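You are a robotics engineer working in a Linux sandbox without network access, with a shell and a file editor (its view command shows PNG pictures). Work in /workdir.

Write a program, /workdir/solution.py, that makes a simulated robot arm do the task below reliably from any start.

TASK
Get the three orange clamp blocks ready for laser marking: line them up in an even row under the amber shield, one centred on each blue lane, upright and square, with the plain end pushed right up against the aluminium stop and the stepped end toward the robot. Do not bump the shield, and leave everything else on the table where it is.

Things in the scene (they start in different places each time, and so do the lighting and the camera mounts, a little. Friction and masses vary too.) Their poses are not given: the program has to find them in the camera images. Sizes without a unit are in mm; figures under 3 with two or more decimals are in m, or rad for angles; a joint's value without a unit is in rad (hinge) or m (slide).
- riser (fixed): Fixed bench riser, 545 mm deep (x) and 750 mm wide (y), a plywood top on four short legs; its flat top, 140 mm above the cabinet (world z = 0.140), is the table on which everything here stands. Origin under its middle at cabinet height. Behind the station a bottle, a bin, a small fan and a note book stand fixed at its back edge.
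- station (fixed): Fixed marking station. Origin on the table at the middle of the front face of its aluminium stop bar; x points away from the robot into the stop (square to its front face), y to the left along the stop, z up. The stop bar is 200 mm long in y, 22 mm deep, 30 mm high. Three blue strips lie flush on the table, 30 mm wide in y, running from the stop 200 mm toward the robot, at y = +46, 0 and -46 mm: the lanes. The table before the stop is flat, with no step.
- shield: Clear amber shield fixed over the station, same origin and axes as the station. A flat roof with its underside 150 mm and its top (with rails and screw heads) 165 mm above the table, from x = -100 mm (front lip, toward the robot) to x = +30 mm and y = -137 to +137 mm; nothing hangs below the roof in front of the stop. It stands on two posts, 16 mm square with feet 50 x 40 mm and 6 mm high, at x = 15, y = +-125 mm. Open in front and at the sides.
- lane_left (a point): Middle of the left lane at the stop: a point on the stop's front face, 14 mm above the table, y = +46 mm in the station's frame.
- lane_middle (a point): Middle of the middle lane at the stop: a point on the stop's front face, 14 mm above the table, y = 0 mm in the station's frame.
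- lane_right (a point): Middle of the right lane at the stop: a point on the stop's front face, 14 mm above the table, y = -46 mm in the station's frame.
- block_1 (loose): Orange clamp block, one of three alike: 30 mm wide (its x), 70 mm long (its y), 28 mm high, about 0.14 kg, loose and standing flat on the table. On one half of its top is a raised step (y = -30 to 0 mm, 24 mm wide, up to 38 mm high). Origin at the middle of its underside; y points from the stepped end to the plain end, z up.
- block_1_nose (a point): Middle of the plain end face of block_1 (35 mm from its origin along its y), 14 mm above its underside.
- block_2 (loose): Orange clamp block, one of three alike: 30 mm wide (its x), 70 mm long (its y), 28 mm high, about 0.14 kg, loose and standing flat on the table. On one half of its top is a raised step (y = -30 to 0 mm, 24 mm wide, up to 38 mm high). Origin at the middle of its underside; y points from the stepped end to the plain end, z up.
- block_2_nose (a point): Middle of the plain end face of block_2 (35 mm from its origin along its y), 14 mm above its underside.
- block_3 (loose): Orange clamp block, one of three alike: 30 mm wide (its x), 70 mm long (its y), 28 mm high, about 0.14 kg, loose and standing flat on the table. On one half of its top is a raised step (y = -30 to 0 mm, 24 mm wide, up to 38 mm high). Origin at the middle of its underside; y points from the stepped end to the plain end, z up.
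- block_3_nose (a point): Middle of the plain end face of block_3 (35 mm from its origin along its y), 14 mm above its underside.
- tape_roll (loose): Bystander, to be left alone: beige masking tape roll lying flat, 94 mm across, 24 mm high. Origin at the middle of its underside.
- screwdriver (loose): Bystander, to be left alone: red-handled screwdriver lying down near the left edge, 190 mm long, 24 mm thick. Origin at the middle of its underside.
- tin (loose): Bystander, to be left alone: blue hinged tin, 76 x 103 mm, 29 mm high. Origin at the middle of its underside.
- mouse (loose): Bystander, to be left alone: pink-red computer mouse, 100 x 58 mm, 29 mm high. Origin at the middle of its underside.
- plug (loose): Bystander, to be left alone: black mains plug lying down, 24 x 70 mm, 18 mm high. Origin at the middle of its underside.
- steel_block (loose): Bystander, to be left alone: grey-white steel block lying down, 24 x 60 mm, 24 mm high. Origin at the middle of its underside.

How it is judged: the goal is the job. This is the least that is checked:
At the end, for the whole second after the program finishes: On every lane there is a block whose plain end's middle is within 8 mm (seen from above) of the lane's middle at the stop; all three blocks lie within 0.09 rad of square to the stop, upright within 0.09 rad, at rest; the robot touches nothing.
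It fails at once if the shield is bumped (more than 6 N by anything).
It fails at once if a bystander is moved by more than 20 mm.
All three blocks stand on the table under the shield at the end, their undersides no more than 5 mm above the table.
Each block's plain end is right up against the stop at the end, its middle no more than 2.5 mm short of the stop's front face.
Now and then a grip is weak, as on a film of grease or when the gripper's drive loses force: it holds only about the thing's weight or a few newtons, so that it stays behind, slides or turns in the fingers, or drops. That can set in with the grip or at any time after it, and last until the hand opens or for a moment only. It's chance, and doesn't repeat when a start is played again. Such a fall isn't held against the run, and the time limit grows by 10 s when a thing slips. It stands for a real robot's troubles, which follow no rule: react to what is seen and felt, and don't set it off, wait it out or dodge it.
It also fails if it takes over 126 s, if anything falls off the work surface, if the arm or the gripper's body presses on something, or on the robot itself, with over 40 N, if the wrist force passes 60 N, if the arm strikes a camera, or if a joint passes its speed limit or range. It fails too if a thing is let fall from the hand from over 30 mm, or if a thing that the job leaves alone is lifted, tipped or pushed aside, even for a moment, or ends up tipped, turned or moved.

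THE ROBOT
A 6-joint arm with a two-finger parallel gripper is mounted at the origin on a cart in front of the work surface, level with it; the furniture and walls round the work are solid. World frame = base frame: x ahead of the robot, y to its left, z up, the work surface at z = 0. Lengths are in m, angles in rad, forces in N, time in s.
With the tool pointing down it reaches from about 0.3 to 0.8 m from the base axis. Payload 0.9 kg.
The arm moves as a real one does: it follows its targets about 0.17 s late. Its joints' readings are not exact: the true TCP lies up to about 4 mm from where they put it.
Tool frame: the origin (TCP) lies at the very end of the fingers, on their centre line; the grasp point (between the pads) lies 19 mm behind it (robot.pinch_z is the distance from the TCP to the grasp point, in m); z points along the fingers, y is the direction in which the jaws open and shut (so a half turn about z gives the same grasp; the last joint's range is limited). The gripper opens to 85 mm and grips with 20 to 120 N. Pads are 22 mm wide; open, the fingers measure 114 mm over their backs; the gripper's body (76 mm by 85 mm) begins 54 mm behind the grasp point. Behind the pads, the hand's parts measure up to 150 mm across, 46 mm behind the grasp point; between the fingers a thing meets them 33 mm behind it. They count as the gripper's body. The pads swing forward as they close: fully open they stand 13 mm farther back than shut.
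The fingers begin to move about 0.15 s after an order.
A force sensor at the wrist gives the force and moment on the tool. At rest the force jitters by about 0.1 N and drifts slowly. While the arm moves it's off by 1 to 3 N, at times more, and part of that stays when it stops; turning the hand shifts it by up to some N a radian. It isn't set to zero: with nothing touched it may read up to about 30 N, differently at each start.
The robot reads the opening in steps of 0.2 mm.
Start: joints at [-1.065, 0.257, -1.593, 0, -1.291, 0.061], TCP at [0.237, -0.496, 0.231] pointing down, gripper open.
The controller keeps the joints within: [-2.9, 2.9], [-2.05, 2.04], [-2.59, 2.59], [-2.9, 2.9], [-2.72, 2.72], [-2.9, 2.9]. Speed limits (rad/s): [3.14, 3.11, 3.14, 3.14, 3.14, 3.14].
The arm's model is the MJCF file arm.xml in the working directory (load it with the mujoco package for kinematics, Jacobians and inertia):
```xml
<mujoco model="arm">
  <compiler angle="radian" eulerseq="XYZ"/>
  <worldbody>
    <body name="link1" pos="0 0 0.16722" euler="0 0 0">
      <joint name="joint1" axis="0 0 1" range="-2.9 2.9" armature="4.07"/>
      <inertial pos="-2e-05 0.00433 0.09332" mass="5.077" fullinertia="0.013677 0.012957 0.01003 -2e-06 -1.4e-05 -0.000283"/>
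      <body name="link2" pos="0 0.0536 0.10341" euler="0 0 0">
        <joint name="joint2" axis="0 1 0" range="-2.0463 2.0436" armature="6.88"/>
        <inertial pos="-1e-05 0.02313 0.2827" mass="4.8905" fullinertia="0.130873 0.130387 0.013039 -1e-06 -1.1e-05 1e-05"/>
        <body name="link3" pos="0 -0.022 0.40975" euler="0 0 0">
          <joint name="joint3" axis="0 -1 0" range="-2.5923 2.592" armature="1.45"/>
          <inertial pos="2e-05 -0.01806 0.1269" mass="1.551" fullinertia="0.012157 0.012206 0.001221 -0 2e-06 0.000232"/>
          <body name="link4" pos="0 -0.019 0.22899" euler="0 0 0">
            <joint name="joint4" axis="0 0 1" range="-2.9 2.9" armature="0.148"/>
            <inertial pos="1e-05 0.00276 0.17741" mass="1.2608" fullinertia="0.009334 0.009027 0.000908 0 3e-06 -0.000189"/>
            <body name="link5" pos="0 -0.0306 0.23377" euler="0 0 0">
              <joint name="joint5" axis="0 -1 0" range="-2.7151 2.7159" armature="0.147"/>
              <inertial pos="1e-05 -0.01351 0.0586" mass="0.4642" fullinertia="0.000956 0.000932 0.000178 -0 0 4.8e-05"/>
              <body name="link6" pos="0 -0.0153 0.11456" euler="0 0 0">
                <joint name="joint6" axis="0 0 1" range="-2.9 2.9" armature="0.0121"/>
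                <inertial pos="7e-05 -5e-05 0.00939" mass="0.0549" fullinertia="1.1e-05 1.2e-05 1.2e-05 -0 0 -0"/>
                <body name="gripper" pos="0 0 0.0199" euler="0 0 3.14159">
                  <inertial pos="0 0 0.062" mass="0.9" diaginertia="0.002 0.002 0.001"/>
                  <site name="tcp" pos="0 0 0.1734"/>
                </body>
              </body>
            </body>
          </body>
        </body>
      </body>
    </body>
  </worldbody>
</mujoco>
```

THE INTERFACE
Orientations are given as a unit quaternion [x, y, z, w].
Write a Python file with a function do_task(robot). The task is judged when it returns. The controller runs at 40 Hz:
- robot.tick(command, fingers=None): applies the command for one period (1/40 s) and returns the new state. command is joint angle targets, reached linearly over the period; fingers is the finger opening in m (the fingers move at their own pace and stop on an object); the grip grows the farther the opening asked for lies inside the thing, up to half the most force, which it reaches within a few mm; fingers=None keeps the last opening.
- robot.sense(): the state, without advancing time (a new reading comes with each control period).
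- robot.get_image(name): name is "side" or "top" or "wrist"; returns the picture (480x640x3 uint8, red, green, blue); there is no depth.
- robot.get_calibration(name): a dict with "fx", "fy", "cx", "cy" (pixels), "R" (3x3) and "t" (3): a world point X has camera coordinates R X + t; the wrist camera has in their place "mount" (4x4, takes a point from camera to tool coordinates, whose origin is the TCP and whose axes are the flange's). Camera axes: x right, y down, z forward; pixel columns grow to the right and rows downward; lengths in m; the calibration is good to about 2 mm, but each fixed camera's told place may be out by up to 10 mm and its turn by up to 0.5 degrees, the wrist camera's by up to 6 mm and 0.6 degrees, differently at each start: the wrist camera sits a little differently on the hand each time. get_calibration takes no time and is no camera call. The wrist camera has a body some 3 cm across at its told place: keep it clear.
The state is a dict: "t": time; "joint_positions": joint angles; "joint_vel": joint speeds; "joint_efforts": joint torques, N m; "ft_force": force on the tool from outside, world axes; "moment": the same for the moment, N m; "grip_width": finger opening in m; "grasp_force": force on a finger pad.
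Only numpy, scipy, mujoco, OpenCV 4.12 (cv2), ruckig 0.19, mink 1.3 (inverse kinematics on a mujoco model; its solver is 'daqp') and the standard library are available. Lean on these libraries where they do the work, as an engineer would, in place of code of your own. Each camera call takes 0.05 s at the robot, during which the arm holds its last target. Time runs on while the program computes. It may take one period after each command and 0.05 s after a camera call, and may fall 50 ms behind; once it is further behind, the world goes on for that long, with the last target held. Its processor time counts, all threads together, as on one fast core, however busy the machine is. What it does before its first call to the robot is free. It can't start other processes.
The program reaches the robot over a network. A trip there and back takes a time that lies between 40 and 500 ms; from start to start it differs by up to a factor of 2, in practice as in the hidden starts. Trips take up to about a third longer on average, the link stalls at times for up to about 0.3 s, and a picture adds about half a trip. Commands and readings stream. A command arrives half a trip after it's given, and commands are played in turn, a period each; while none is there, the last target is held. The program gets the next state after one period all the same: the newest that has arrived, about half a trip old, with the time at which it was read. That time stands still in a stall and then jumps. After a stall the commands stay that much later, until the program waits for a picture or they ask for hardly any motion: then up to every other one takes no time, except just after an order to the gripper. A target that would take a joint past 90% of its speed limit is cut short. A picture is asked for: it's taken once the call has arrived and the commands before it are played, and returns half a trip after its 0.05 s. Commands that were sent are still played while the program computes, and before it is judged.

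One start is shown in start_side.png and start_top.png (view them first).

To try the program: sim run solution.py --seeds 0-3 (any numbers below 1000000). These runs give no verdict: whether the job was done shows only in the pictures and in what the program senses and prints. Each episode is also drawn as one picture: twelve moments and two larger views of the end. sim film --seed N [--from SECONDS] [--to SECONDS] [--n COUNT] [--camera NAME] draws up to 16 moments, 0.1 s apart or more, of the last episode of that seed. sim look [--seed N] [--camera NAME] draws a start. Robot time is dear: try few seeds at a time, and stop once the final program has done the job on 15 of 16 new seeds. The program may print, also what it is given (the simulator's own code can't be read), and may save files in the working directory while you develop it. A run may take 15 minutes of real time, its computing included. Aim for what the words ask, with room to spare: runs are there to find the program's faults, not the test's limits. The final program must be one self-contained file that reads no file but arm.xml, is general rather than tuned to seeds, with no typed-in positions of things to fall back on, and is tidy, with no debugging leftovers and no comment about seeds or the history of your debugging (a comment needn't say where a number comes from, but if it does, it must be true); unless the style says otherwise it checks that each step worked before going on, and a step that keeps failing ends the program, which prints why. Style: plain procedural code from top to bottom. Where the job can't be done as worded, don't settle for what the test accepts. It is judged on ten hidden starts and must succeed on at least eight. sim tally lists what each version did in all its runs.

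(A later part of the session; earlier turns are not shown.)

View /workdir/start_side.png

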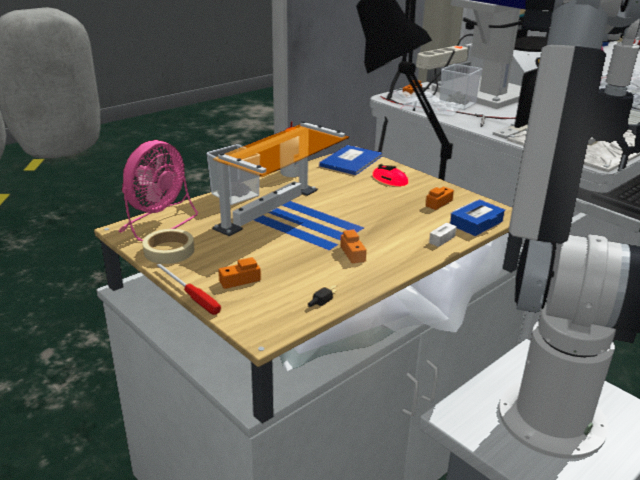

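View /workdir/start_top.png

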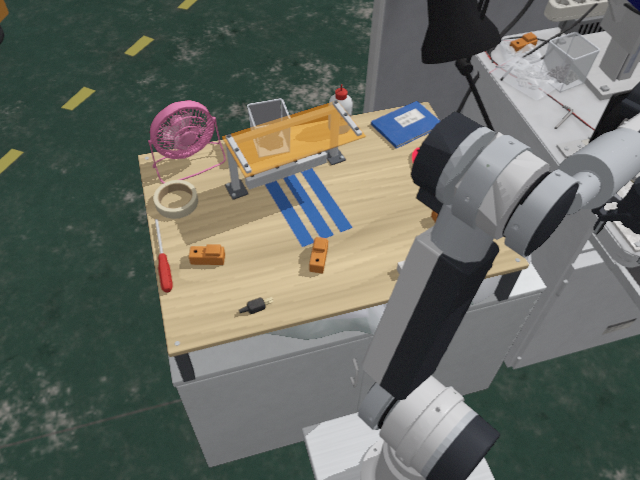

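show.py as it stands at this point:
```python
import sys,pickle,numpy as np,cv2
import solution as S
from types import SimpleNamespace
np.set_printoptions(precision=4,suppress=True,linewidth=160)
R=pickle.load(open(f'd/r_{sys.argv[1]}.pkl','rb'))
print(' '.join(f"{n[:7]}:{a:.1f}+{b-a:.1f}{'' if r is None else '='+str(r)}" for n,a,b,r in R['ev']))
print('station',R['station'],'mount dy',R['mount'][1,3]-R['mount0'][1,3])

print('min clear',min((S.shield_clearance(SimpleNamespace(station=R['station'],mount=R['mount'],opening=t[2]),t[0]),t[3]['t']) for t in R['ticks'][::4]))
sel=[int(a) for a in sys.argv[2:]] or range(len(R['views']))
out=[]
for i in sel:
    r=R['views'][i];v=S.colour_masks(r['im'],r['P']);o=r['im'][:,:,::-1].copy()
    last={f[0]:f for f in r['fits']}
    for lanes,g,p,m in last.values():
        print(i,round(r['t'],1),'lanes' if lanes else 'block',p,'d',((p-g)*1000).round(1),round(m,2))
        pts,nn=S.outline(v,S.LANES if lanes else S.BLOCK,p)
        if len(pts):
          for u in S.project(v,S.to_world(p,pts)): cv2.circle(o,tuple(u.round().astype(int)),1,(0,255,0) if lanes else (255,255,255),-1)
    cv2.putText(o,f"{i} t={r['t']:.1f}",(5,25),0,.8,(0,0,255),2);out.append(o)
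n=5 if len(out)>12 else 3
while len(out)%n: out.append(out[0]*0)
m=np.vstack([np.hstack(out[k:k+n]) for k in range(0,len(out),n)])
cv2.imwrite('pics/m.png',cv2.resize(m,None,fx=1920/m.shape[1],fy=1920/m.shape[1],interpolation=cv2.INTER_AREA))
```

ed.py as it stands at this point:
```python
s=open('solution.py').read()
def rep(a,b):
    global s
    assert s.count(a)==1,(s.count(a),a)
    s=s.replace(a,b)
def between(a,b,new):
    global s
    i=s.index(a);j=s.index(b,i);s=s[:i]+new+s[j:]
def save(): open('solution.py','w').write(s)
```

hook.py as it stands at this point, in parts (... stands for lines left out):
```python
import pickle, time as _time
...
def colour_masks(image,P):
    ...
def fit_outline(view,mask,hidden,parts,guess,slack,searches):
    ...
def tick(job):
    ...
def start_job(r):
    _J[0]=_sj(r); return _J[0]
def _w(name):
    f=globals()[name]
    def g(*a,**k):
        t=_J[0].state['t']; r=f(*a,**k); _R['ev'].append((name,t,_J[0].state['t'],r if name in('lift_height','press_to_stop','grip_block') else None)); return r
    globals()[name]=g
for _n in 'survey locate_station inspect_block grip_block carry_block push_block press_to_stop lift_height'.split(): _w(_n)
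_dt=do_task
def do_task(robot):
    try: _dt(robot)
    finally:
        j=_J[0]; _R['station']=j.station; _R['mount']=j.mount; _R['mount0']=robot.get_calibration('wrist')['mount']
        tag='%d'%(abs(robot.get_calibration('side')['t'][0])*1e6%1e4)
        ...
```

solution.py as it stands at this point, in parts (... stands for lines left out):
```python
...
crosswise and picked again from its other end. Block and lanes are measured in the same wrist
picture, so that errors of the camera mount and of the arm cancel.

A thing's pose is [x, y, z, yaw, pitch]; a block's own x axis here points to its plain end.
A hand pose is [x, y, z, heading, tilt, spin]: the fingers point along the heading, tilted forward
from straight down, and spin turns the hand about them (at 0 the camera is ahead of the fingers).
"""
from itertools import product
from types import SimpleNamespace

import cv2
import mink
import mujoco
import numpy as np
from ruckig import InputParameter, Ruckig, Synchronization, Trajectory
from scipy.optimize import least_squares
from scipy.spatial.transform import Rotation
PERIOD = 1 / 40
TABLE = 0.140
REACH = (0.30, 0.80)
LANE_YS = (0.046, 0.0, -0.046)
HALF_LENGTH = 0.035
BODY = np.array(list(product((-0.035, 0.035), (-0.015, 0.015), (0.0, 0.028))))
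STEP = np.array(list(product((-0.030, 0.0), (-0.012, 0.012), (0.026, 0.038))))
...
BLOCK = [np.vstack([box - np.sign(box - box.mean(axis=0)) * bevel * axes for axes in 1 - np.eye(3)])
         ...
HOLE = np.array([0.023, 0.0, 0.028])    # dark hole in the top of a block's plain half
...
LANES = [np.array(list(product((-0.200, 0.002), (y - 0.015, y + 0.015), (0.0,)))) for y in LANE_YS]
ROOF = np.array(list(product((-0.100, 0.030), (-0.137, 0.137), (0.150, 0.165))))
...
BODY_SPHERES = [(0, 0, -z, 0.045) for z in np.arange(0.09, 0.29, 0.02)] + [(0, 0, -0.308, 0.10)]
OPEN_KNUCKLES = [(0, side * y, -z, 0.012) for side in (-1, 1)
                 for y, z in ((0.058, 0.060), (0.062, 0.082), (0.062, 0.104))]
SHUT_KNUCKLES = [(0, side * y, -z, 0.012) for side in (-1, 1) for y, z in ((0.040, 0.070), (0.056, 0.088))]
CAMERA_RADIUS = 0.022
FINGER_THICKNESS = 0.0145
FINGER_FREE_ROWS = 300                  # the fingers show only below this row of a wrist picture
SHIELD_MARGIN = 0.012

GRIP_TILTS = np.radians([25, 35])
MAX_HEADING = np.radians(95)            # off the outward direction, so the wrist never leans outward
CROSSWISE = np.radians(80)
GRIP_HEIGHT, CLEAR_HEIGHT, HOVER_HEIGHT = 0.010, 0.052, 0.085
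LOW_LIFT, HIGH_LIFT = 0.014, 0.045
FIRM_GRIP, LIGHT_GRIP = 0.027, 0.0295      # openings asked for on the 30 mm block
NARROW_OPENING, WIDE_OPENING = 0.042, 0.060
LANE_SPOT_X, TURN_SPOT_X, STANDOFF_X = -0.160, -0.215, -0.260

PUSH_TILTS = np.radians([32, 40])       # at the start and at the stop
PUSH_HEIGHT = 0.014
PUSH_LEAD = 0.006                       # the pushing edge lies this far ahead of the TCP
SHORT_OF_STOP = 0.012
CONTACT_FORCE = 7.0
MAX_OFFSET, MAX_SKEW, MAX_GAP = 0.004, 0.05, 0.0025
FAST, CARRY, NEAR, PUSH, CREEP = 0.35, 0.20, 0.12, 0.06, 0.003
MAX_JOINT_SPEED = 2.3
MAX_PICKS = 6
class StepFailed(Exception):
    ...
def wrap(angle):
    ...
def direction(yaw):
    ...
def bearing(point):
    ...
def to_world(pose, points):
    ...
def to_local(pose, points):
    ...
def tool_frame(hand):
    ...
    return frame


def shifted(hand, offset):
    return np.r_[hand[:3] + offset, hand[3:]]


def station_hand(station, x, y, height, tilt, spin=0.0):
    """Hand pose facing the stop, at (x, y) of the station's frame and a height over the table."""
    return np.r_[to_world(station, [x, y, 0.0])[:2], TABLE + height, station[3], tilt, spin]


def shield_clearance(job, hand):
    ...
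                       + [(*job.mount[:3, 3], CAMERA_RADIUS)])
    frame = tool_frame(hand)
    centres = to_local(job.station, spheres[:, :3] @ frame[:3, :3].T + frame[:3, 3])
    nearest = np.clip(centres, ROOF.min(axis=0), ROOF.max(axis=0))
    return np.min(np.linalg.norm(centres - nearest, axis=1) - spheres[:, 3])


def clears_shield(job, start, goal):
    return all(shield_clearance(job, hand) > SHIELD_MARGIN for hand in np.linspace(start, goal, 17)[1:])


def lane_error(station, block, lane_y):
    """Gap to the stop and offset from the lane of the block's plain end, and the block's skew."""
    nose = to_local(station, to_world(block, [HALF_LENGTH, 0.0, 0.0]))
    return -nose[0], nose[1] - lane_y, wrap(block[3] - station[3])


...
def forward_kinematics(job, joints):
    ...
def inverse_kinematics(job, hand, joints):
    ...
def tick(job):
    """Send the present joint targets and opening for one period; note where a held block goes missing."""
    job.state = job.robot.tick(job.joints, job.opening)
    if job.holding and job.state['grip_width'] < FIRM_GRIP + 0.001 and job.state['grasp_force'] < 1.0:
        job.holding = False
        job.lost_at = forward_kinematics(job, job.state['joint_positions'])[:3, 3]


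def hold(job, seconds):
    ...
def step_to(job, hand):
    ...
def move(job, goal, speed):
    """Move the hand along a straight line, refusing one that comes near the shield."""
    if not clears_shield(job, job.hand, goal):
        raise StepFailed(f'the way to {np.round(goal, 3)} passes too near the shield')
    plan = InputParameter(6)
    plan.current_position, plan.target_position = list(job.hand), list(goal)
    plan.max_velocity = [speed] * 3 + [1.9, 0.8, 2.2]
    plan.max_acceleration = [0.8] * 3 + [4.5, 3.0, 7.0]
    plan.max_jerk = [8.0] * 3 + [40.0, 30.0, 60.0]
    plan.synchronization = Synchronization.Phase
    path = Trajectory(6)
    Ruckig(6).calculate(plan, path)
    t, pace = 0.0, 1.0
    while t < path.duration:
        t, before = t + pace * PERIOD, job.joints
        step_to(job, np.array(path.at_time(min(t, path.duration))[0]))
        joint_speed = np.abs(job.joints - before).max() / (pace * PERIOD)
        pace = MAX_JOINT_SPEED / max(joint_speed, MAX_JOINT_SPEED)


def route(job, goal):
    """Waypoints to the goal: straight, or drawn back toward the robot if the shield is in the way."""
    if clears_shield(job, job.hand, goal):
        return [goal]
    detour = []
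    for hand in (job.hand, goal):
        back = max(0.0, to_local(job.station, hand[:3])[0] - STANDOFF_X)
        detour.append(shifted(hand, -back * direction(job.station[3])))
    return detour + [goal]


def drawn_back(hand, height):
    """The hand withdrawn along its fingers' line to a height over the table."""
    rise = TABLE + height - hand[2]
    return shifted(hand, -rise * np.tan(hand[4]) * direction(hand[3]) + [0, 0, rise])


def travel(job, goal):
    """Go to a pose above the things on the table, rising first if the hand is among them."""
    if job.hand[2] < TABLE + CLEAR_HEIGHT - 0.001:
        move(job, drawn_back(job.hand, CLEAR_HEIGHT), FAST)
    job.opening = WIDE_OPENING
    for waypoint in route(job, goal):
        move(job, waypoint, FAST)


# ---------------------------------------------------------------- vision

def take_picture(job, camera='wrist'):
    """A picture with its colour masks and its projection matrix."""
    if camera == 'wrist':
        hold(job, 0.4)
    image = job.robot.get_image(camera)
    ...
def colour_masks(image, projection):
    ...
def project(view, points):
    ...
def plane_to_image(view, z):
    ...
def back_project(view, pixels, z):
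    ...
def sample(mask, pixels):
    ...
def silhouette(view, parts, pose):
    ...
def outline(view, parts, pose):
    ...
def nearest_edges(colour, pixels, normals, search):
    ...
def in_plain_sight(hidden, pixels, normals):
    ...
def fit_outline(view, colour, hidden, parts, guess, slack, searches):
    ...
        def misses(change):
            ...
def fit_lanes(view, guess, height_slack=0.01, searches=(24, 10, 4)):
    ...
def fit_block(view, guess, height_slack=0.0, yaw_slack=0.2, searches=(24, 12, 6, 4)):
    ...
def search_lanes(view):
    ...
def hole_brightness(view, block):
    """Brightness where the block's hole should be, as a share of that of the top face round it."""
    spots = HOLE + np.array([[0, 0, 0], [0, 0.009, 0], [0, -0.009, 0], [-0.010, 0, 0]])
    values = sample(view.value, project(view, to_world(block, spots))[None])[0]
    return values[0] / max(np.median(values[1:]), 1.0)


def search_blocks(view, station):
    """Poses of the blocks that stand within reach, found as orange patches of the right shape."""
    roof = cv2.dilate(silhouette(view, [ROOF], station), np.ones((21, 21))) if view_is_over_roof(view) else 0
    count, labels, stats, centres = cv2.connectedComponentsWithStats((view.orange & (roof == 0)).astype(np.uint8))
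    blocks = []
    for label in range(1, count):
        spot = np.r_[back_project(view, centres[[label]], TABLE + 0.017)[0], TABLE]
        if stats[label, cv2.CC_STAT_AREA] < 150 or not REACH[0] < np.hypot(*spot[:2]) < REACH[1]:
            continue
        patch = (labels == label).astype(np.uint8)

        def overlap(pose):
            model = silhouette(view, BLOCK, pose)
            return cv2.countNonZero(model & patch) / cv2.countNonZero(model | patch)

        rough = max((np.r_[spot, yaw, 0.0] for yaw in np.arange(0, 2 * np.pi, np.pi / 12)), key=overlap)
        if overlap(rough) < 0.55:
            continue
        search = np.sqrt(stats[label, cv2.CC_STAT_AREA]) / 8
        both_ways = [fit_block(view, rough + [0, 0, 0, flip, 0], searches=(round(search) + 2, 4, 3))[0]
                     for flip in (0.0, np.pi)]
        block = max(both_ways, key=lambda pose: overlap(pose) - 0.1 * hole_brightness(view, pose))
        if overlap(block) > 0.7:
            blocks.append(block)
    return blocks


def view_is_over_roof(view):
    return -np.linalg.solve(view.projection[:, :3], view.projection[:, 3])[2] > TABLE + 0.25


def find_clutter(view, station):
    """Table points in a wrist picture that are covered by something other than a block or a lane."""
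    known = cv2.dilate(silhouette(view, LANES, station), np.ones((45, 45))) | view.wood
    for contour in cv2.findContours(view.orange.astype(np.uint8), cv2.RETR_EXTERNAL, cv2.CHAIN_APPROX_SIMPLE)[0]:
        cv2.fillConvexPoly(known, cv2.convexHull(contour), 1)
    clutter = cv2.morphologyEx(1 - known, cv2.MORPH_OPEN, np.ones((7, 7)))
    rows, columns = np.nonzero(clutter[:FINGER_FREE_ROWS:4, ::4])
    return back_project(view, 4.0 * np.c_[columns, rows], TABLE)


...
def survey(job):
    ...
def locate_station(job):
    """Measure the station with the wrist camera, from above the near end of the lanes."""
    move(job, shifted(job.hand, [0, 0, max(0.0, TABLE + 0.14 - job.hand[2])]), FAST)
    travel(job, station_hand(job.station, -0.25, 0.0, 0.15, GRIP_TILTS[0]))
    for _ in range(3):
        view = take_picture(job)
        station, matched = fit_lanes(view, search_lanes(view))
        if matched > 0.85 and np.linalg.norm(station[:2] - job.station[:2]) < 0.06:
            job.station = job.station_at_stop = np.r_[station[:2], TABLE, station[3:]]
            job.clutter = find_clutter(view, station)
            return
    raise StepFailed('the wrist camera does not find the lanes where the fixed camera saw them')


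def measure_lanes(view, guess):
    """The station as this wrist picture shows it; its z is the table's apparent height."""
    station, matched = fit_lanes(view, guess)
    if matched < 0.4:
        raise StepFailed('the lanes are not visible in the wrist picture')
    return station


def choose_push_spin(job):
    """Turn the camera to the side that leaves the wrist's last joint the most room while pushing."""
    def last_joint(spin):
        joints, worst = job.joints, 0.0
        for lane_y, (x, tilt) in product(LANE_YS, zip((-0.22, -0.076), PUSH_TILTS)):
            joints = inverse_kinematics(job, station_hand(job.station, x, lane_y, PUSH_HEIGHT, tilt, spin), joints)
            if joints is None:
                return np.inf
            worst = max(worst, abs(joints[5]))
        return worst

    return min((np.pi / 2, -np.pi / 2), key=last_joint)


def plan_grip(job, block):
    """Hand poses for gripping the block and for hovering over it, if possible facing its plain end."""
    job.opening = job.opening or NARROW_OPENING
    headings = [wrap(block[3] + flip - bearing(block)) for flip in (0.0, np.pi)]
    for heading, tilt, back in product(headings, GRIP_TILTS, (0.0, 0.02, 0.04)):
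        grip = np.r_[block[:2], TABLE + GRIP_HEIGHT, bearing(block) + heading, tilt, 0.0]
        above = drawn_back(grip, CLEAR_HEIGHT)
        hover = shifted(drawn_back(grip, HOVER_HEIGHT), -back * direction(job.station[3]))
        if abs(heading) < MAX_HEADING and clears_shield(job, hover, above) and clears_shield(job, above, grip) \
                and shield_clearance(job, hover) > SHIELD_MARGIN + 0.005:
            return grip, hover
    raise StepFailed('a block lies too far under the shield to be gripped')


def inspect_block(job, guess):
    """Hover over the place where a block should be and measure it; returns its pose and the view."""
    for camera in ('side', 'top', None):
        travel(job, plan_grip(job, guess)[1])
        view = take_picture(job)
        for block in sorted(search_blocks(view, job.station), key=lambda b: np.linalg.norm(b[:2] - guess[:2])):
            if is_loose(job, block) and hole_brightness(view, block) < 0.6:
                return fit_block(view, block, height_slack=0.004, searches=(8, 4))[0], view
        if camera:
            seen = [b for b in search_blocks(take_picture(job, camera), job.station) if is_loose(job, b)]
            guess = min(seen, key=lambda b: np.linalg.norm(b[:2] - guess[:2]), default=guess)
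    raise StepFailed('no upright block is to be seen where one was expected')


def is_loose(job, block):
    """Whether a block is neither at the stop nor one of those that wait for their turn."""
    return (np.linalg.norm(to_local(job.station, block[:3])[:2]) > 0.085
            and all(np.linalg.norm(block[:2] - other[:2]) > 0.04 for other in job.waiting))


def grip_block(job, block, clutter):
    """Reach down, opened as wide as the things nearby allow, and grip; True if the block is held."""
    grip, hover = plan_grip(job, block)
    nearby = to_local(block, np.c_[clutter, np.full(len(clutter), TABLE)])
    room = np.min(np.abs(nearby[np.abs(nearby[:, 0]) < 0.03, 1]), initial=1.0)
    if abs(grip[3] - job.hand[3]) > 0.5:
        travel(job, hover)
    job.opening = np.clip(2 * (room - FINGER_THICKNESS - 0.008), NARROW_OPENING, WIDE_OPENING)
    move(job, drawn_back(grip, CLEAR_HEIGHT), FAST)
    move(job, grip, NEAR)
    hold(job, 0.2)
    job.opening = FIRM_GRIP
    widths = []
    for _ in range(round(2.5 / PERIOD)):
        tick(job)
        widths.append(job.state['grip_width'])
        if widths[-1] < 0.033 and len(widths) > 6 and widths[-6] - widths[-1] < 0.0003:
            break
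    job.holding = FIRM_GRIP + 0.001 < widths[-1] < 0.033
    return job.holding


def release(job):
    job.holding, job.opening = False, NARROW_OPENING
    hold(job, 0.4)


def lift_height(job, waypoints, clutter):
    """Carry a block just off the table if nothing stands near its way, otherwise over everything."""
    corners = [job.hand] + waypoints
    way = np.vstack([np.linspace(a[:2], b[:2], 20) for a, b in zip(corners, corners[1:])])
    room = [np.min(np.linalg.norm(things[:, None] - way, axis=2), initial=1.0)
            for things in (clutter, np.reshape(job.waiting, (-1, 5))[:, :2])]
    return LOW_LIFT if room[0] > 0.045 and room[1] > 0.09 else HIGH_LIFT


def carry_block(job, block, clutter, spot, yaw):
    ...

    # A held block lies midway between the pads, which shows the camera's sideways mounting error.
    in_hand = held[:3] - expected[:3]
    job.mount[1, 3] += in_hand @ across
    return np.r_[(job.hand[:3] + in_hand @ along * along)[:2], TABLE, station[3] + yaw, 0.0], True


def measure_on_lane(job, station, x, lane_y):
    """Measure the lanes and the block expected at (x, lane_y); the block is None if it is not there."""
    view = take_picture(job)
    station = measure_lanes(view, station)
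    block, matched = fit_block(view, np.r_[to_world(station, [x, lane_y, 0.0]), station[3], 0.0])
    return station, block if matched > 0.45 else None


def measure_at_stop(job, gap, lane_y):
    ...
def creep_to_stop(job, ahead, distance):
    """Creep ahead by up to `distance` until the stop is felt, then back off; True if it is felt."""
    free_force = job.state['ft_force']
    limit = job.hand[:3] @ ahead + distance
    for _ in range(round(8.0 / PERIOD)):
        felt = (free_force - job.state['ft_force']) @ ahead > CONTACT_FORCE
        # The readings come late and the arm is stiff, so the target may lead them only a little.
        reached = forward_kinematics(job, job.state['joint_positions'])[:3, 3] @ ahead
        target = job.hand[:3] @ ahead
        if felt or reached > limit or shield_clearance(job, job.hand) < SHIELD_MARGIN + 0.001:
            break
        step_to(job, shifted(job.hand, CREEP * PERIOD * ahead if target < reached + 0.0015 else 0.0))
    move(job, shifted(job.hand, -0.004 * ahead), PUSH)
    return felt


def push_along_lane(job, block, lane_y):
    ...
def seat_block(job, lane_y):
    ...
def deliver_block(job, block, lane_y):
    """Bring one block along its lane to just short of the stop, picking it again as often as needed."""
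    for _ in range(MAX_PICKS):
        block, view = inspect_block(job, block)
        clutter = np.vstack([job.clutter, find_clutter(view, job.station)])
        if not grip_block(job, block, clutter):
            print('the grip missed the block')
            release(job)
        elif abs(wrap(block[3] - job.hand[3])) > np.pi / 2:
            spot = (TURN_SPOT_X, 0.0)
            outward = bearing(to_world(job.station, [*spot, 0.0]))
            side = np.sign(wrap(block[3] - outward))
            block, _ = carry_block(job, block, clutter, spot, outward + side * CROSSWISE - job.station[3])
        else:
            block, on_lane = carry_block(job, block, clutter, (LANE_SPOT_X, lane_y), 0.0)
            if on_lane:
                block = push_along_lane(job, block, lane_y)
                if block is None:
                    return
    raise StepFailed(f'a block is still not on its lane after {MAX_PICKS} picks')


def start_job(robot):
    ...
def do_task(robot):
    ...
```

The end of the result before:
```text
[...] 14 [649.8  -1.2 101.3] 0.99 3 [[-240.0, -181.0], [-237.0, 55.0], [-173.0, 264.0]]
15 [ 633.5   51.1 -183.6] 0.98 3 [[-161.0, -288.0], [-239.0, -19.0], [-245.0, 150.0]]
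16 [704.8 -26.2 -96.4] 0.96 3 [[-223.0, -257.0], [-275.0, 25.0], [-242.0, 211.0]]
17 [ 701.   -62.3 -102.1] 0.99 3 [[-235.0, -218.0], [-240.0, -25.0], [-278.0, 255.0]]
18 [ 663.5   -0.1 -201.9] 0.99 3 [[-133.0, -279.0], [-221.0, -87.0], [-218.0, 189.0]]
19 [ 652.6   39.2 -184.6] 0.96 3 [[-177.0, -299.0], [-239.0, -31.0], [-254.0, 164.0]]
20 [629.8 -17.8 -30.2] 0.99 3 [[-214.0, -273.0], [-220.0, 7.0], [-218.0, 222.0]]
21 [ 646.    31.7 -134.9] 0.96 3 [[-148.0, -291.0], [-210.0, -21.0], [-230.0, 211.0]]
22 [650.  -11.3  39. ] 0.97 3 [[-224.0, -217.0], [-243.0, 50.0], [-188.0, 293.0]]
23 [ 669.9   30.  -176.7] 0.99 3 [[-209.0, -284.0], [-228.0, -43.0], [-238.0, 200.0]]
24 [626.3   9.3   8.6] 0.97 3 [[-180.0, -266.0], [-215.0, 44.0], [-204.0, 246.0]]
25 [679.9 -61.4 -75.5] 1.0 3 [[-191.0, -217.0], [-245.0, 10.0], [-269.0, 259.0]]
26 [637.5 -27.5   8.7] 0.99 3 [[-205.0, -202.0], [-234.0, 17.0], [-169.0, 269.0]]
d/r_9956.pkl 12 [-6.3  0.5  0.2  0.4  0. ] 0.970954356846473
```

```bash
cd /workdir; rm d/r_*; cat solution.py hook.py > dev.py; sim run dev.py --seeds 21,22,11,18
```

```text
seed 21: ran (75.56 s, 0.78 s of it while the program computed)
  peaks (forces smoothed over 0.04 s; joint_speed as a share of its limit): {'wrist_N': 23.79, 'joint_speed': 0.71}
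  printed:
    lane at y = -46 mm, t = 4.1 s
      set down -0.2 mm off the lane, skew -0.010 rad
      gap -1.8 mm, -0.9 mm off the lane, skew -0.003 rad
    lane at y = +0 mm, t = 22.6 s
      set down -1.3 mm off the lane, skew -0.014 rad
      gap -1.8 mm, -0.9 mm off the lane, skew -0.005 rad
    lane at y = +46 mm, t = 41.6 s
      set down -0.6 mm off the lane, skew -0.017 rad
      gap -1.0 mm, -0.7 mm off the lane, skew -0.002 rad
    all three blocks are at the stop, t = 70.7 s
    EVAL L,M,R +0.5/+0.017(1.0) -0.1/+0.000(1.0) -0.5/-0.018(1.0)
    tag 2913
seed 22: ran (96.92 s, 0.66 s of it while the program computed)
  peaks (forces smoothed over 0.04 s; joint_speed as a share of its limit): {'wrist_N': 24.08, 'joint_speed': 0.72}
  printed:
    lane at y = +46 mm, t = 4.0 s
      set down -1.4 mm off the lane, skew +0.018 rad
      gap +0.5 mm, -0.7 mm off the lane, skew +0.002 rad
    lane at y = +0 mm, t = 32.5 s
      set down -0.2 mm off the lane, skew +0.012 rad
      gap -0.1 mm, +1.3 mm off the lane, skew +0.006 rad
    lane at y = -46 mm, t = 61.7 s
      set down -0.6 mm off the lane, skew +0.004 rad
      gap -0.4 mm, +1.2 mm off the lane, skew +0.007 rad
    all three blocks are at the stop, t = 92.0 s
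    EVAL L,M,R -0.2/+0.009(1.0) +1.3/+0.006(1.0) +1.1/-0.007(1.0)
    tag 8992
seed 11: ran (85.93 s, 0.61 s of it while the program computed)
  peaks (forces smoothed over 0.04 s; joint_speed as a share of its limit): {'wrist_N': 26.59, 'joint_speed': 0.72}
  printed:
    lane at y = -46 mm, t = 4.2 s
      set down -0.1 mm off the lane, skew -0.010 rad
      gap -1.4 mm, -0.9 mm off the lane, skew -0.007 rad
    lane at y = +0 mm, t = 32.2 s
      set down -0.3 mm off the lane, skew -0.010 rad
      gap -1.4 mm, -0.9 mm off the lane, skew -0.003 rad
    lane at y = +46 mm, t = 51.5 s
      set down -1.0 mm off the lane, skew -0.002 rad
      gap -0.8 mm, -1.2 mm off the lane, skew -0.004 rad
    all three blocks are at the stop, t = 81.1 s
    EVAL L,M,R -0.6/+0.008(1.0) -0.3/+0.003(1.0) -0.1/-0.003(1.0)
    tag 3850
seed 18: ran (76.65 s, 0.53 s of it while the program computed)
  peaks (forces smoothed over 0.04 s; joint_speed as a share of its limit): {'wrist_N': 25.0, 'joint_speed': 0.71}
  printed:
    lane at y = -46 mm, t = 4.2 s
      set down -0.4 mm off the lane, skew -0.012 rad
      gap -1.4 mm, -0.6 mm off the lane, skew -0.007 rad
    lane at y = +0 mm, t = 32.2 s
      set down -0.9 mm off the lane, skew -0.008 rad
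      gap -1.3 mm, -0.8 mm off the lane, skew -0.006 rad
    lane at y = +46 mm, t = 51.7 s
      set down -0.1 mm off the lane, skew -0.002 rad
      gap -0.9 mm, -0.9 mm off the lane, skew -0.007 rad
    all three blocks are at the stop, t = 71.8 s
    EVAL L,M,R -0.6/-0.001(1.0) -0.6/-0.000(1.0) -0.5/-0.008(1.0)
    tag 4715
seed 11 drawn, picture: /workdir/pics/film_15_11.png
seed 18 drawn, picture: /workdir/pics/film_15_18.png
seed 21 drawn, picture: /workdir/pics/film_15_21.png
seed 22 drawn, picture: /workdir/pics/film_15_22.png
4 run
```

```bash
cd /workdir; cat > aud.py <<'E'
import sys,pickle,numpy as np,glob
import solution as S
from types import SimpleNamespace as N
for f in (sorted(glob.glob('d/r_*')) if len(sys.argv)<2 else [f'd/r_{a}.pkl' for a in sys.argv[1:]]):
    R=pickle.load(open(f,'rb'));T=R['ticks'];t=np.array([x[3]['t'] for x in T])
    c=min((round(S.shield_clearance(N(station=R['station'],mount=R['mount'],opening=x[2]),x[0])*1e3,1),x[3]['t']) for x in T[::3])
    print(f,'clear',c,'mount',round((R['mount']-R['mount0'])[1,3]*1e3,1),'lifts',[r for n,a,b,r in R['ev'] if n=='lift_height'])
    for n,a,b,r in R['ev']:
        if n=='carry_block':
            k=np.nonzero((t>=a)&(t<=b))[0];g=np.array([T[i][3]['grasp_force'] for i in k]);F=np.array([T[i][3]['ft_force'] for i in k])
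            V=[v for v in R['views'] if a<v['t']<b];fit={f[0]:f for v in V for f in v['fits']}
            op=[x[2] for x in T[k[0]-70:k[0]] if x[2]>.03][-1]
            s=f"z {(fit[False][2][2]-fit[True][2][2])*1e3:.1f} m {fit[False][3]:.2f} d {((fit[False][2]-fit[False][1])[:2]*1e3).round(1)}" if len(fit)==2 else ''
            print(f'   carry {a:.1f} open {op*1e3:.0f} grip {g[:50].min():.0f} light {g[-20]:.0f} Fz end {F[-20:,2].max()-F[-45,2]:.1f}',s)
        if n=='seat_block':
            k=np.nonzero((t>=a)&(t<=b))[0];F=np.array([T[i][3]['ft_force'] for i in k]);print(f'   seat {b-a:.1f}s F {np.linalg.norm(F-F[0],axis=1).max():.0f}')
E
python aud.py; python show.py 2913 >/dev/null
```

View /workdir/pics/m.png

View /workdir/pics/film_15_21.png

```text
d/r_2913.pkl clear (np.float64(20.6), 18.4167) mount -0.7 lifts [0.014, 0.014, 0.014, 0.014]
   carry 8.5 open 60 grip 59 light 21 Fz end 1.9 z 12.0 m 1.00 d [ 0.3 -0.6]
   seat 5.2s F 23
   carry 27.3 open 60 grip 60 light 21 Fz end 2.1 z 11.9 m 1.00 d [-0.5  0.1]
   seat 5.2s F 23
   carry 46.5 open 60 grip 60 light 22 Fz end 1.4 z 11.5 m 1.00 d [-0.1  0.7]
   carry 57.0 open 60 grip 40 light 22 Fz end 1.1 z 11.1 m 1.00 d [-0.1 -0. ]
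   seat 5.1s F 23
d/r_3850.pkl clear (np.float64(16.0), 61.625) mount -2.0 lifts [0.014, 0.014, 0.014, 0.014, 0.014]
   carry 8.5 open 60 grip 59 light 22 Fz end 1.7 z 12.3 m 1.00 d [-2.3  0.3]
   carry 17.7 open 60 grip 59 light 22 Fz end 7.7 z 13.3 m 0.97 d [ 1.6 -0.1]
   seat 5.3s F 27
   carry 37.1 open 60 grip 18 light 21 Fz end 6.0 z 10.5 m 0.97 d [-1.   0.1]
   seat 5.1s F 24
   carry 56.6 open 60 grip 59 light 22 Fz end 0.2 z 11.1 m 1.00 d [-0.6  1.4]
   carry 67.1 open 60 grip 59 light 22 Fz end 1.7 z 10.1 m 0.97 d [ 0.7 -0.2]
   seat 5.2s F 24
d/r_4715.pkl clear (np.float64(14.5), 57.925) mount -1.5 lifts [0.014, 0.014, 0.014, 0.014]
   carry 8.0 open 60 grip 60 light 22 Fz end 3.0 z 13.4 m 1.00 d [1.  1.3]
   carry 18.1 open 60 grip 60 light 21 Fz end 8.6 z 9.6 m 0.94 d [-0.7 -0.2]
   seat 5.4s F 25
   carry 37.1 open 60 grip 60 light 22 Fz end 5.9 z 12.8 m 1.00 d [0.4 0.3]
   seat 5.3s F 24
   carry 56.6 open 60 grip 60 light 22 Fz end 0.7 z 11.9 m 1.00 d [ 0.9 -0.4]
   seat 5.5s F 21
d/r_8992.pkl clear (np.float64(20.6), 27.2167) mount -1.2 lifts [0.014, 0.014, 0.014, 0.014, 0.014, 0.014]
   carry 8.5 open 60 grip 59 light 21 Fz end 0.0 z 11.6 m 1.00 d [-0.8  1.6]
   carry 18.1 open 60 grip 5 light 7 Fz end 6.1 z -3.0 m 0.97 d [-9.1 -0.5]
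   seat 5.1s F 25
   carry 37.1 open 60 grip 46 light 22 Fz end 0.3 z 12.0 m 1.00 d [0.1 1.1]
   carry 47.5 open 60 grip 59 light 21 Fz end 1.8 z 12.0 m 1.00 d [ 1.  -0.1]
   seat 5.1s F 22
   carry 66.6 open 60 grip 60 light 22 Fz end 0.2 z 12.7 m 1.00 d [ 0.  -0.7]
   carry 77.2 open 60 grip 59 light 22 Fz end 1.0 z 13.1 m 1.00 d [-0.3  0. ]
   seat 5.4s F 23
```

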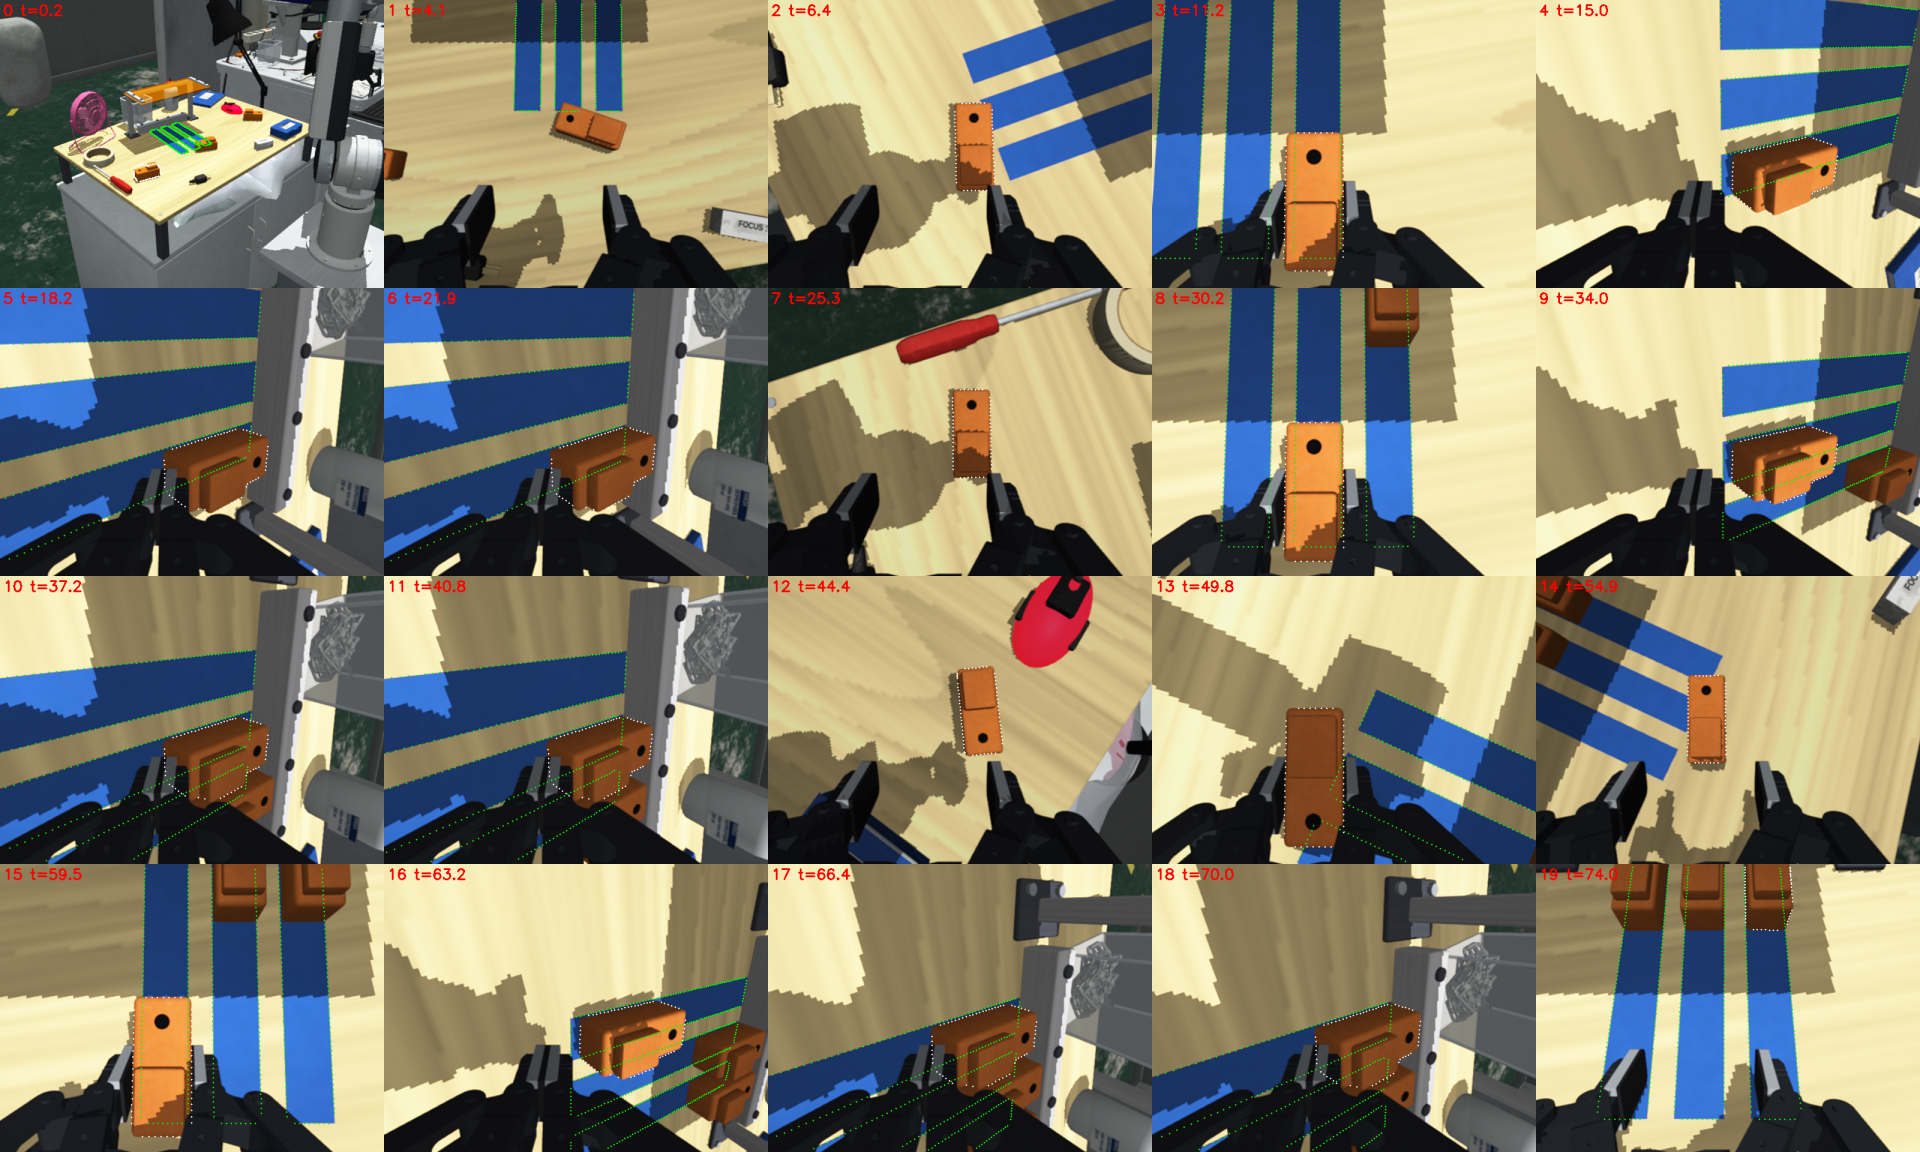

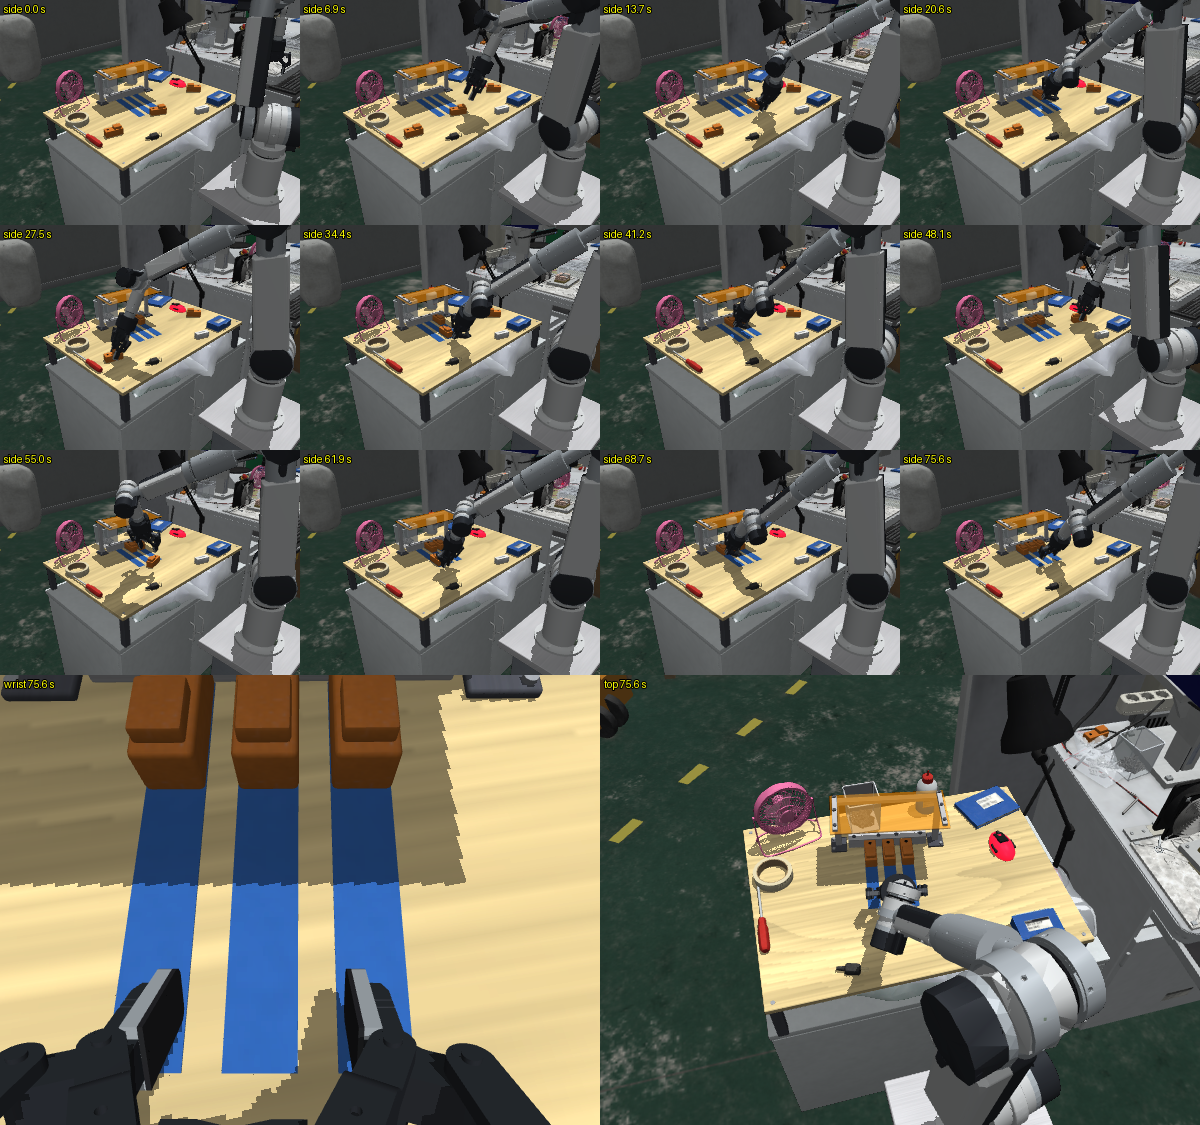

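```bash
cd /workdir; python - <<'E'
from ed import *
rep("SHIELD_MARGIN = 0.012","WANTED_CLEARANCE, LEAST_CLEARANCE = 0.018, 0.010")
rep("0.027, 0.0295 ","0.027, 0.0297 ")
rep("LANE_SPOT_X, TURN_SPOT_X, STANDOFF_X = -0.160, -0.215, -0.260","LANE_SPOT_X, TURN_SPOT_X = -0.160, -0.215      # where blocks are set down, in the station's frame")
between("def clears_shield","def lane_error",'''def path_clearance(job, corners):
    """Least distance to the shield along straight lines through the given hand poses."""
    return min(shield_clearance(job, hand)
               for start, goal in pairwise(corners) for hand in np.linspace(start, goal, 13))


def clearest_path(job, paths):
    """The first path that keeps well away from the shield, or else the one that keeps farthest."""
    best, best_clearance = None, LEAST_CLEARANCE
    for path in paths:
        clearance = path_clearance(job, path)
        if clearance > WANTED_CLEARANCE:
            return path
        if clearance > best_clearance + 0.001:
            best, best_clearance = path, clearance
    if best is None:
        raise StepFailed('every way to the next pose passes too near the shield')
    return best


def route(job, start, goal):
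    """Waypoints to the goal: straight, or drawn back toward the robot if the shield is in the way."""
    def behind(hand, x):
        return shifted(hand, min(0.0, x - to_local(job.station, hand[:3])[0]) * direction(job.station[3]))

    detours = [[start, behind(start, x), behind(goal, x), goal] for x in (-0.19, -0.225, -0.26)]
    return clearest_path(job, [[start, goal]] + detours)[1:]


''')
rep("from itertools import product","from itertools import pairwise, product")
rep("if not clears_shield(job, job.hand, goal):","if path_clearance(job, [job.hand, goal]) < LEAST_CLEARANCE:")
between("def route(job, goal)","# ---------------------------------------------------------------- vision",'''def rise_and_open(job):
    """Withdraw the fingers from among the things on the table, then open them wide."""
    height = HOVER_HEIGHT if job.opening == 0.0 else CLEAR_HEIGHT
    if job.hand[2] < TABLE + height:
        move(job, drawn_back(job.hand, height), FAST)
    job.opening = WIDE_OPENING


def travel(job, goal):
    for waypoint in route(job, job.hand, goal):
        move(job, waypoint, FAST)


''')
rep("def station_hand(",'''def drawn_back(hand, height):
    """The hand withdrawn along the line of its fingers to a height over the table."""
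    rise = TABLE + height - hand[2]
    return shifted(hand, -rise * np.tan(hand[4]) * direction(hand[3]) + [0, 0, rise])


def station_hand(''')
rep("        job.lost_at = forward_kinematics(job, job.state['joint_positions'])[:3, 3]\n",
"        frame = forward_kinematics(job, job.state['joint_positions'])\n        job.lost_at = np.r_[frame[:2, 3], TABLE, bearing(frame[:3, 0]), 0.0]\n")
between("def search_blocks","        patch = ",'''def search_blocks(view, station):
    """Poses of the blocks within reach in front of the station: orange patches of the right shape."""
    count, labels, stats, centres = cv2.connectedComponentsWithStats(view.orange.astype(np.uint8))
    blocks = []
    for label in np.nonzero(stats[1:, cv2.CC_STAT_AREA] > 150)[0] + 1:
        spot = np.r_[back_project(view, centres[[label]], TABLE + 0.017)[0], TABLE]
        if not REACH[0] < np.hypot(*spot[:2]) < REACH[1] or to_local(station, spot)[0] > -2 * HALF_LENGTH:
            continue
''')
rep("    count, labels, stats","    _, labels, stats")
between("def view_is_over_roof","def find_clutter","")
rep("            job.station = job.station_at_stop = np.r_[station[:2], TABLE, station[3:]]\n",
"            job.station = np.r_[station[:2], TABLE, station[3:]]\n            job.station_from_above = job.station_at_stop = station\n")
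between("def measure_lanes","def choose_push_spin","")
rep('''    station = measure_lanes(view, station)
''','''    station, matched = fit_lanes(view, station)
    if matched < 0.5:
        raise StepFailed('the lanes are not visible in the wrist picture')
''')
between("def plan_grip","def grip_block",'''def plan_grip(job, block):
    """Hand poses from hovering over the block down to gripping it, if possible facing its plain end."""
    headings = [wrap(block[3] + flip - bearing(block)) for flip in (0.0, np.pi)]
    paths = []
    for heading, tilt, back in product(headings, GRIP_TILTS, (0.0, 0.02, 0.04)):
        if abs(heading) < MAX_HEADING:
            grip = np.r_[block[:2], TABLE + GRIP_HEIGHT, bearing(block) + heading, tilt, 0.0]
            hover = shifted(drawn_back(grip, HOVER_HEIGHT), -back * direction(job.station[3]))
            paths.append([hover, drawn_back(grip, CLEAR_HEIGHT), grip])
    return clearest_path(job, paths)


def nearest_blocks(job, view, guess):
    """The blocks in a picture other than those that wait for their turn, nearest to the guess first."""
    blocks = [block for block in search_blocks(view, job.station)
              if all(np.linalg.norm(block[:2] - other[:2]) > 0.05 for other in job.waiting)]
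    return sorted(blocks, key=lambda block: np.linalg.norm(block[:2] - guess[:2]))


def inspect_block(job, guess):
    """Hover over the place where a block should be and measure it; returns its pose and the view."""
    rise_and_open(job)
    for camera in (None, 'side', 'top'):
        if camera:
            guess = (nearest_blocks(job, take_picture(job, camera), guess) + [guess])[0]
        travel(job, plan_grip(job, guess)[0])
        view = take_picture(job)
        for block in nearest_blocks(job, view, guess):
            if hole_brightness(view, block) < 0.6:
                return fit_block(view, block, height_slack=0.004, searches=(8, 4))[0], view
    raise StepFailed('no upright block is to be seen where one was expected')


''')
rep("    grip, hover = plan_grip(job, block)","    hover, above, grip = plan_grip(job, block)")
rep("    move(job, drawn_back(grip, CLEAR_HEIGHT), FAST)\n","    travel(job, above)\n")
rep("    job.holding, job.opening = False, NARROW_OPENING\n","    job.holding, job.opening = False, max(NARROW_OPENING, job.state['grip_width'] + 0.01)\n")
between("def lift_height","def measure_on_lane",'''def is_free(job, corners, clutter):
    """Whether a block carried just off the table through these hand poses stays clear of everything."""
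    way = np.vstack([np.linspace(start[:2], goal[:2], 20) for start, goal in pairwise(corners)])
    to_clutter, to_blocks = (np.min(np.linalg.norm(things[:, None] - way, axis=2), initial=1.0)
                             for things in (clutter, np.reshape(job.waiting, (-1, 5))[:, :2]))
    return to_clutter > 0.045 and to_blocks > 0.09


def carry_block(job, goal, clutter):
    """Carry the held block to a hand pose: low if the way is free, otherwise over everything."""
    lifted = shifted(job.hand, [0, 0, LOW_LIFT])
    path = [lifted] + route(job, lifted, goal)
    low = is_free(job, path, clutter)
    if not low:
        higher = [0, 0, HIGH_LIFT - LOW_LIFT]
        path = [shifted(lifted, higher)] + route(job, shifted(lifted, higher), shifted(goal, higher))
    for waypoint in path:
        move(job, waypoint, CARRY)
    hold(job, 0.15 if low else 0.7)
    if job.holding and not low:
        move(job, goal, NEAR)


def place_block(job, block, clutter, spot, yaw):
    """Bring the held block to a spot (x, y) and yaw of the station's frame and set it down there.

    Returns the block's pose as last known, and whether it was set down as intended.
    """
    turn = wrap(job.station[3] + yaw - block[3])
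    expected = np.r_[to_world(job.station, [*spot, LOW_LIFT]), block[3] + turn, 0.0]
    heading = wrap(job.hand[3] + turn)
    carry_block(job, np.r_[expected[:3] + [0, 0, GRIP_HEIGHT], heading, job.hand[4:]], clutter)
    if not job.holding:
        print('  the block slipped out of the fingers')
        return job.lost_at, False

    # Held lightly, a block that meets the table early slides in the pads and does not load the wrist.
    job.holding, job.opening = False, LIGHT_GRIP
    view = take_picture(job)
    held, matched = fit_block(view, expected, height_slack=0.01, yaw_slack=0.0, searches=(40, 20, 8, 4))
    if matched < 0.85:
        print('  the block is no longer where it was gripped')
        release(job)
        return np.r_[expected[:2], TABLE, expected[3:]], False
    station, matched = fit_lanes(view, job.station_from_above)
    if matched < 0.5:
        station = job.station_from_above
    along, across = direction(heading), direction(heading + np.pi / 2)
    in_hand, height = held[:3] - expected[:3], held[2] - station[2]
    if height < LOW_LIFT / 2:
        print('  the block slid down in the fingers')
    goal = shifted(job.hand, (to_world(station, [*spot, 0.0]) - held[:3]) @ across * across)
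    goal[2] -= np.clip(height + 0.001, 0.0, LOW_LIFT)
    goal[3] += wrap(station[3] + yaw - held[3])
    move(job, goal, PUSH)
    hold(job, 0.45)
    release(job)

    # A held block lies midway between the pads, which shows the camera's sideways mounting error.
    job.mount[1, 3] += in_hand @ across
    return np.r_[(job.hand[:3] + in_hand @ along * along)[:2], TABLE, station[3] + yaw, 0.0], True


''')
rep("block, _ = carry_block(","block, _ = place_block(")
rep("block, on_lane = carry_block(","block, on_lane = place_block(")
rep("< SHIELD_MARGIN + 0.001:","< LEAST_CLEARANCE + 0.001:")
rep("    move(job, shifted(job.hand, [0, 0, max(0.0, TABLE + 0.14 - job.hand[2])]), FAST)","    move(job, shifted(job.hand, [0, 0, 0.05]), FAST)")
save()
h=open('hook.py').read().replace("carry_block push","place_block push").replace("lift_height","is_free").replace("travel(j,station_hand(j.station,-.2,0,.055,.6));","rise_and_open(j); travel(j,station_hand(j.station,-.2,0,.055,.6));").replace("st=measure_lanes(v,j.station_at_stop)","st=fit_lanes(v,j.station_at_stop)[0]")
open('hook.py','w').write(h)
a=open('aud.py').read().replace("carry_block","place_block").replace("lift_height","is_free");open('aud.py','w').write(a)
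E
cat > fault.py <<'E'

# fault injection for the recovery paths
_n=dict(carry=0,tick=0); _cb=carry_block; _free=is_free; _t2=tick; _pl=place_block
def is_free(job,c,cl): return _free(job,c,cl) and _n['carry']!=3
def carry_block(job,goal,clutter):
    _n['carry']+=1; _n['tick']=0; _cb(job,goal,clutter)
def tick(job):
    _n['tick']+=1; o=job.opening
    if o==FIRM_GRIP and _n['carry']==1 and job.holding and 22<_n['tick']<46: job.opening=0.05
    if o==FIRM_GRIP and _n['carry']==4 and job.holding and 50<_n['tick']<60: job.opening=0.0305
    _t2(job); job.opening=o
def place_block(job,block,clutter,spot,yaw):
    if yaw==0 and not _n.get('off') and _n['carry']>=1: _n['off']=1; spot=(spot[0],spot[1]+.006)
    return _pl(job,block,clutter,spot,yaw)
E
cat solution.py hook.py fault.py > devf.py; sim run devf.py --seeds 1,18
```

```text
seed 1: ran (78.03 s, 0.68 s of it while the program computed)
  peaks (forces smoothed over 0.04 s; joint_speed as a share of its limit): {'wrist_N': 23.46, 'joint_speed': 0.69}
  printed:
    lane at y = +46 mm, t = 4.1 s
      the block slid down in the fingers
      set down +3.0 mm off the lane, skew +0.020 rad
      gap +0.3 mm, +2.6 mm off the lane, skew +0.021 rad
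    lane at y = +0 mm, t = 21.8 s
      the block slid down in the fingers
      set down +6.0 mm off the lane, skew +0.016 rad
      set down -0.3 mm off the lane, skew +0.010 rad
      gap -0.0 mm, +2.2 mm off the lane, skew +0.007 rad
    lane at y = -46 mm, t = 53.1 s
      the block slid down in the fingers
      set down +1.8 mm off the lane, skew +0.040 rad
      gap +0.4 mm, +1.5 mm off the lane, skew +0.012 rad
    all three blocks are at the stop, t = 72.8 s
    EVAL L,M,R +2.0/+0.030(1.0) +2.0/+0.011(1.0) +1.1/+0.001(1.0)
    tag 1358
seed 18: ran (88.41 s, 0.52 s of it while the program computed)
  peaks (forces smoothed over 0.04 s; joint_speed as a share of its limit): {'wrist_N': 24.04, 'joint_speed': 0.72}
  printed:
    lane at y = -46 mm, t = 4.1 s
      the block is no longer where it was gripped
      set down +5.5 mm off the lane, skew -0.006 rad
      set down -0.8 mm off the lane, skew -0.009 rad
      gap -1.6 mm, -1.0 mm off the lane, skew -0.007 rad
    lane at y = +0 mm, t = 42.8 s
      the block slid down in the fingers
      set down -0.3 mm off the lane, skew -0.008 rad
      gap -1.3 mm, -0.6 mm off the lane, skew -0.004 rad
    lane at y = +46 mm, t = 62.1 s
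      set down -0.5 mm off the lane, skew -0.003 rad
      gap -1.0 mm, -1.0 mm off the lane, skew -0.008 rad
    all three blocks are at the stop, t = 83.3 s
    EVAL L,M,R -0.7/-0.002(1.0) -0.5/-0.003(1.0) -1.2/-0.012(1.0)
    tag 4715
seed 1 drawn, picture: /workdir/pics/film_17_1.png
seed 18 drawn, picture: /workdir/pics/film_17_18.png
2 run
```

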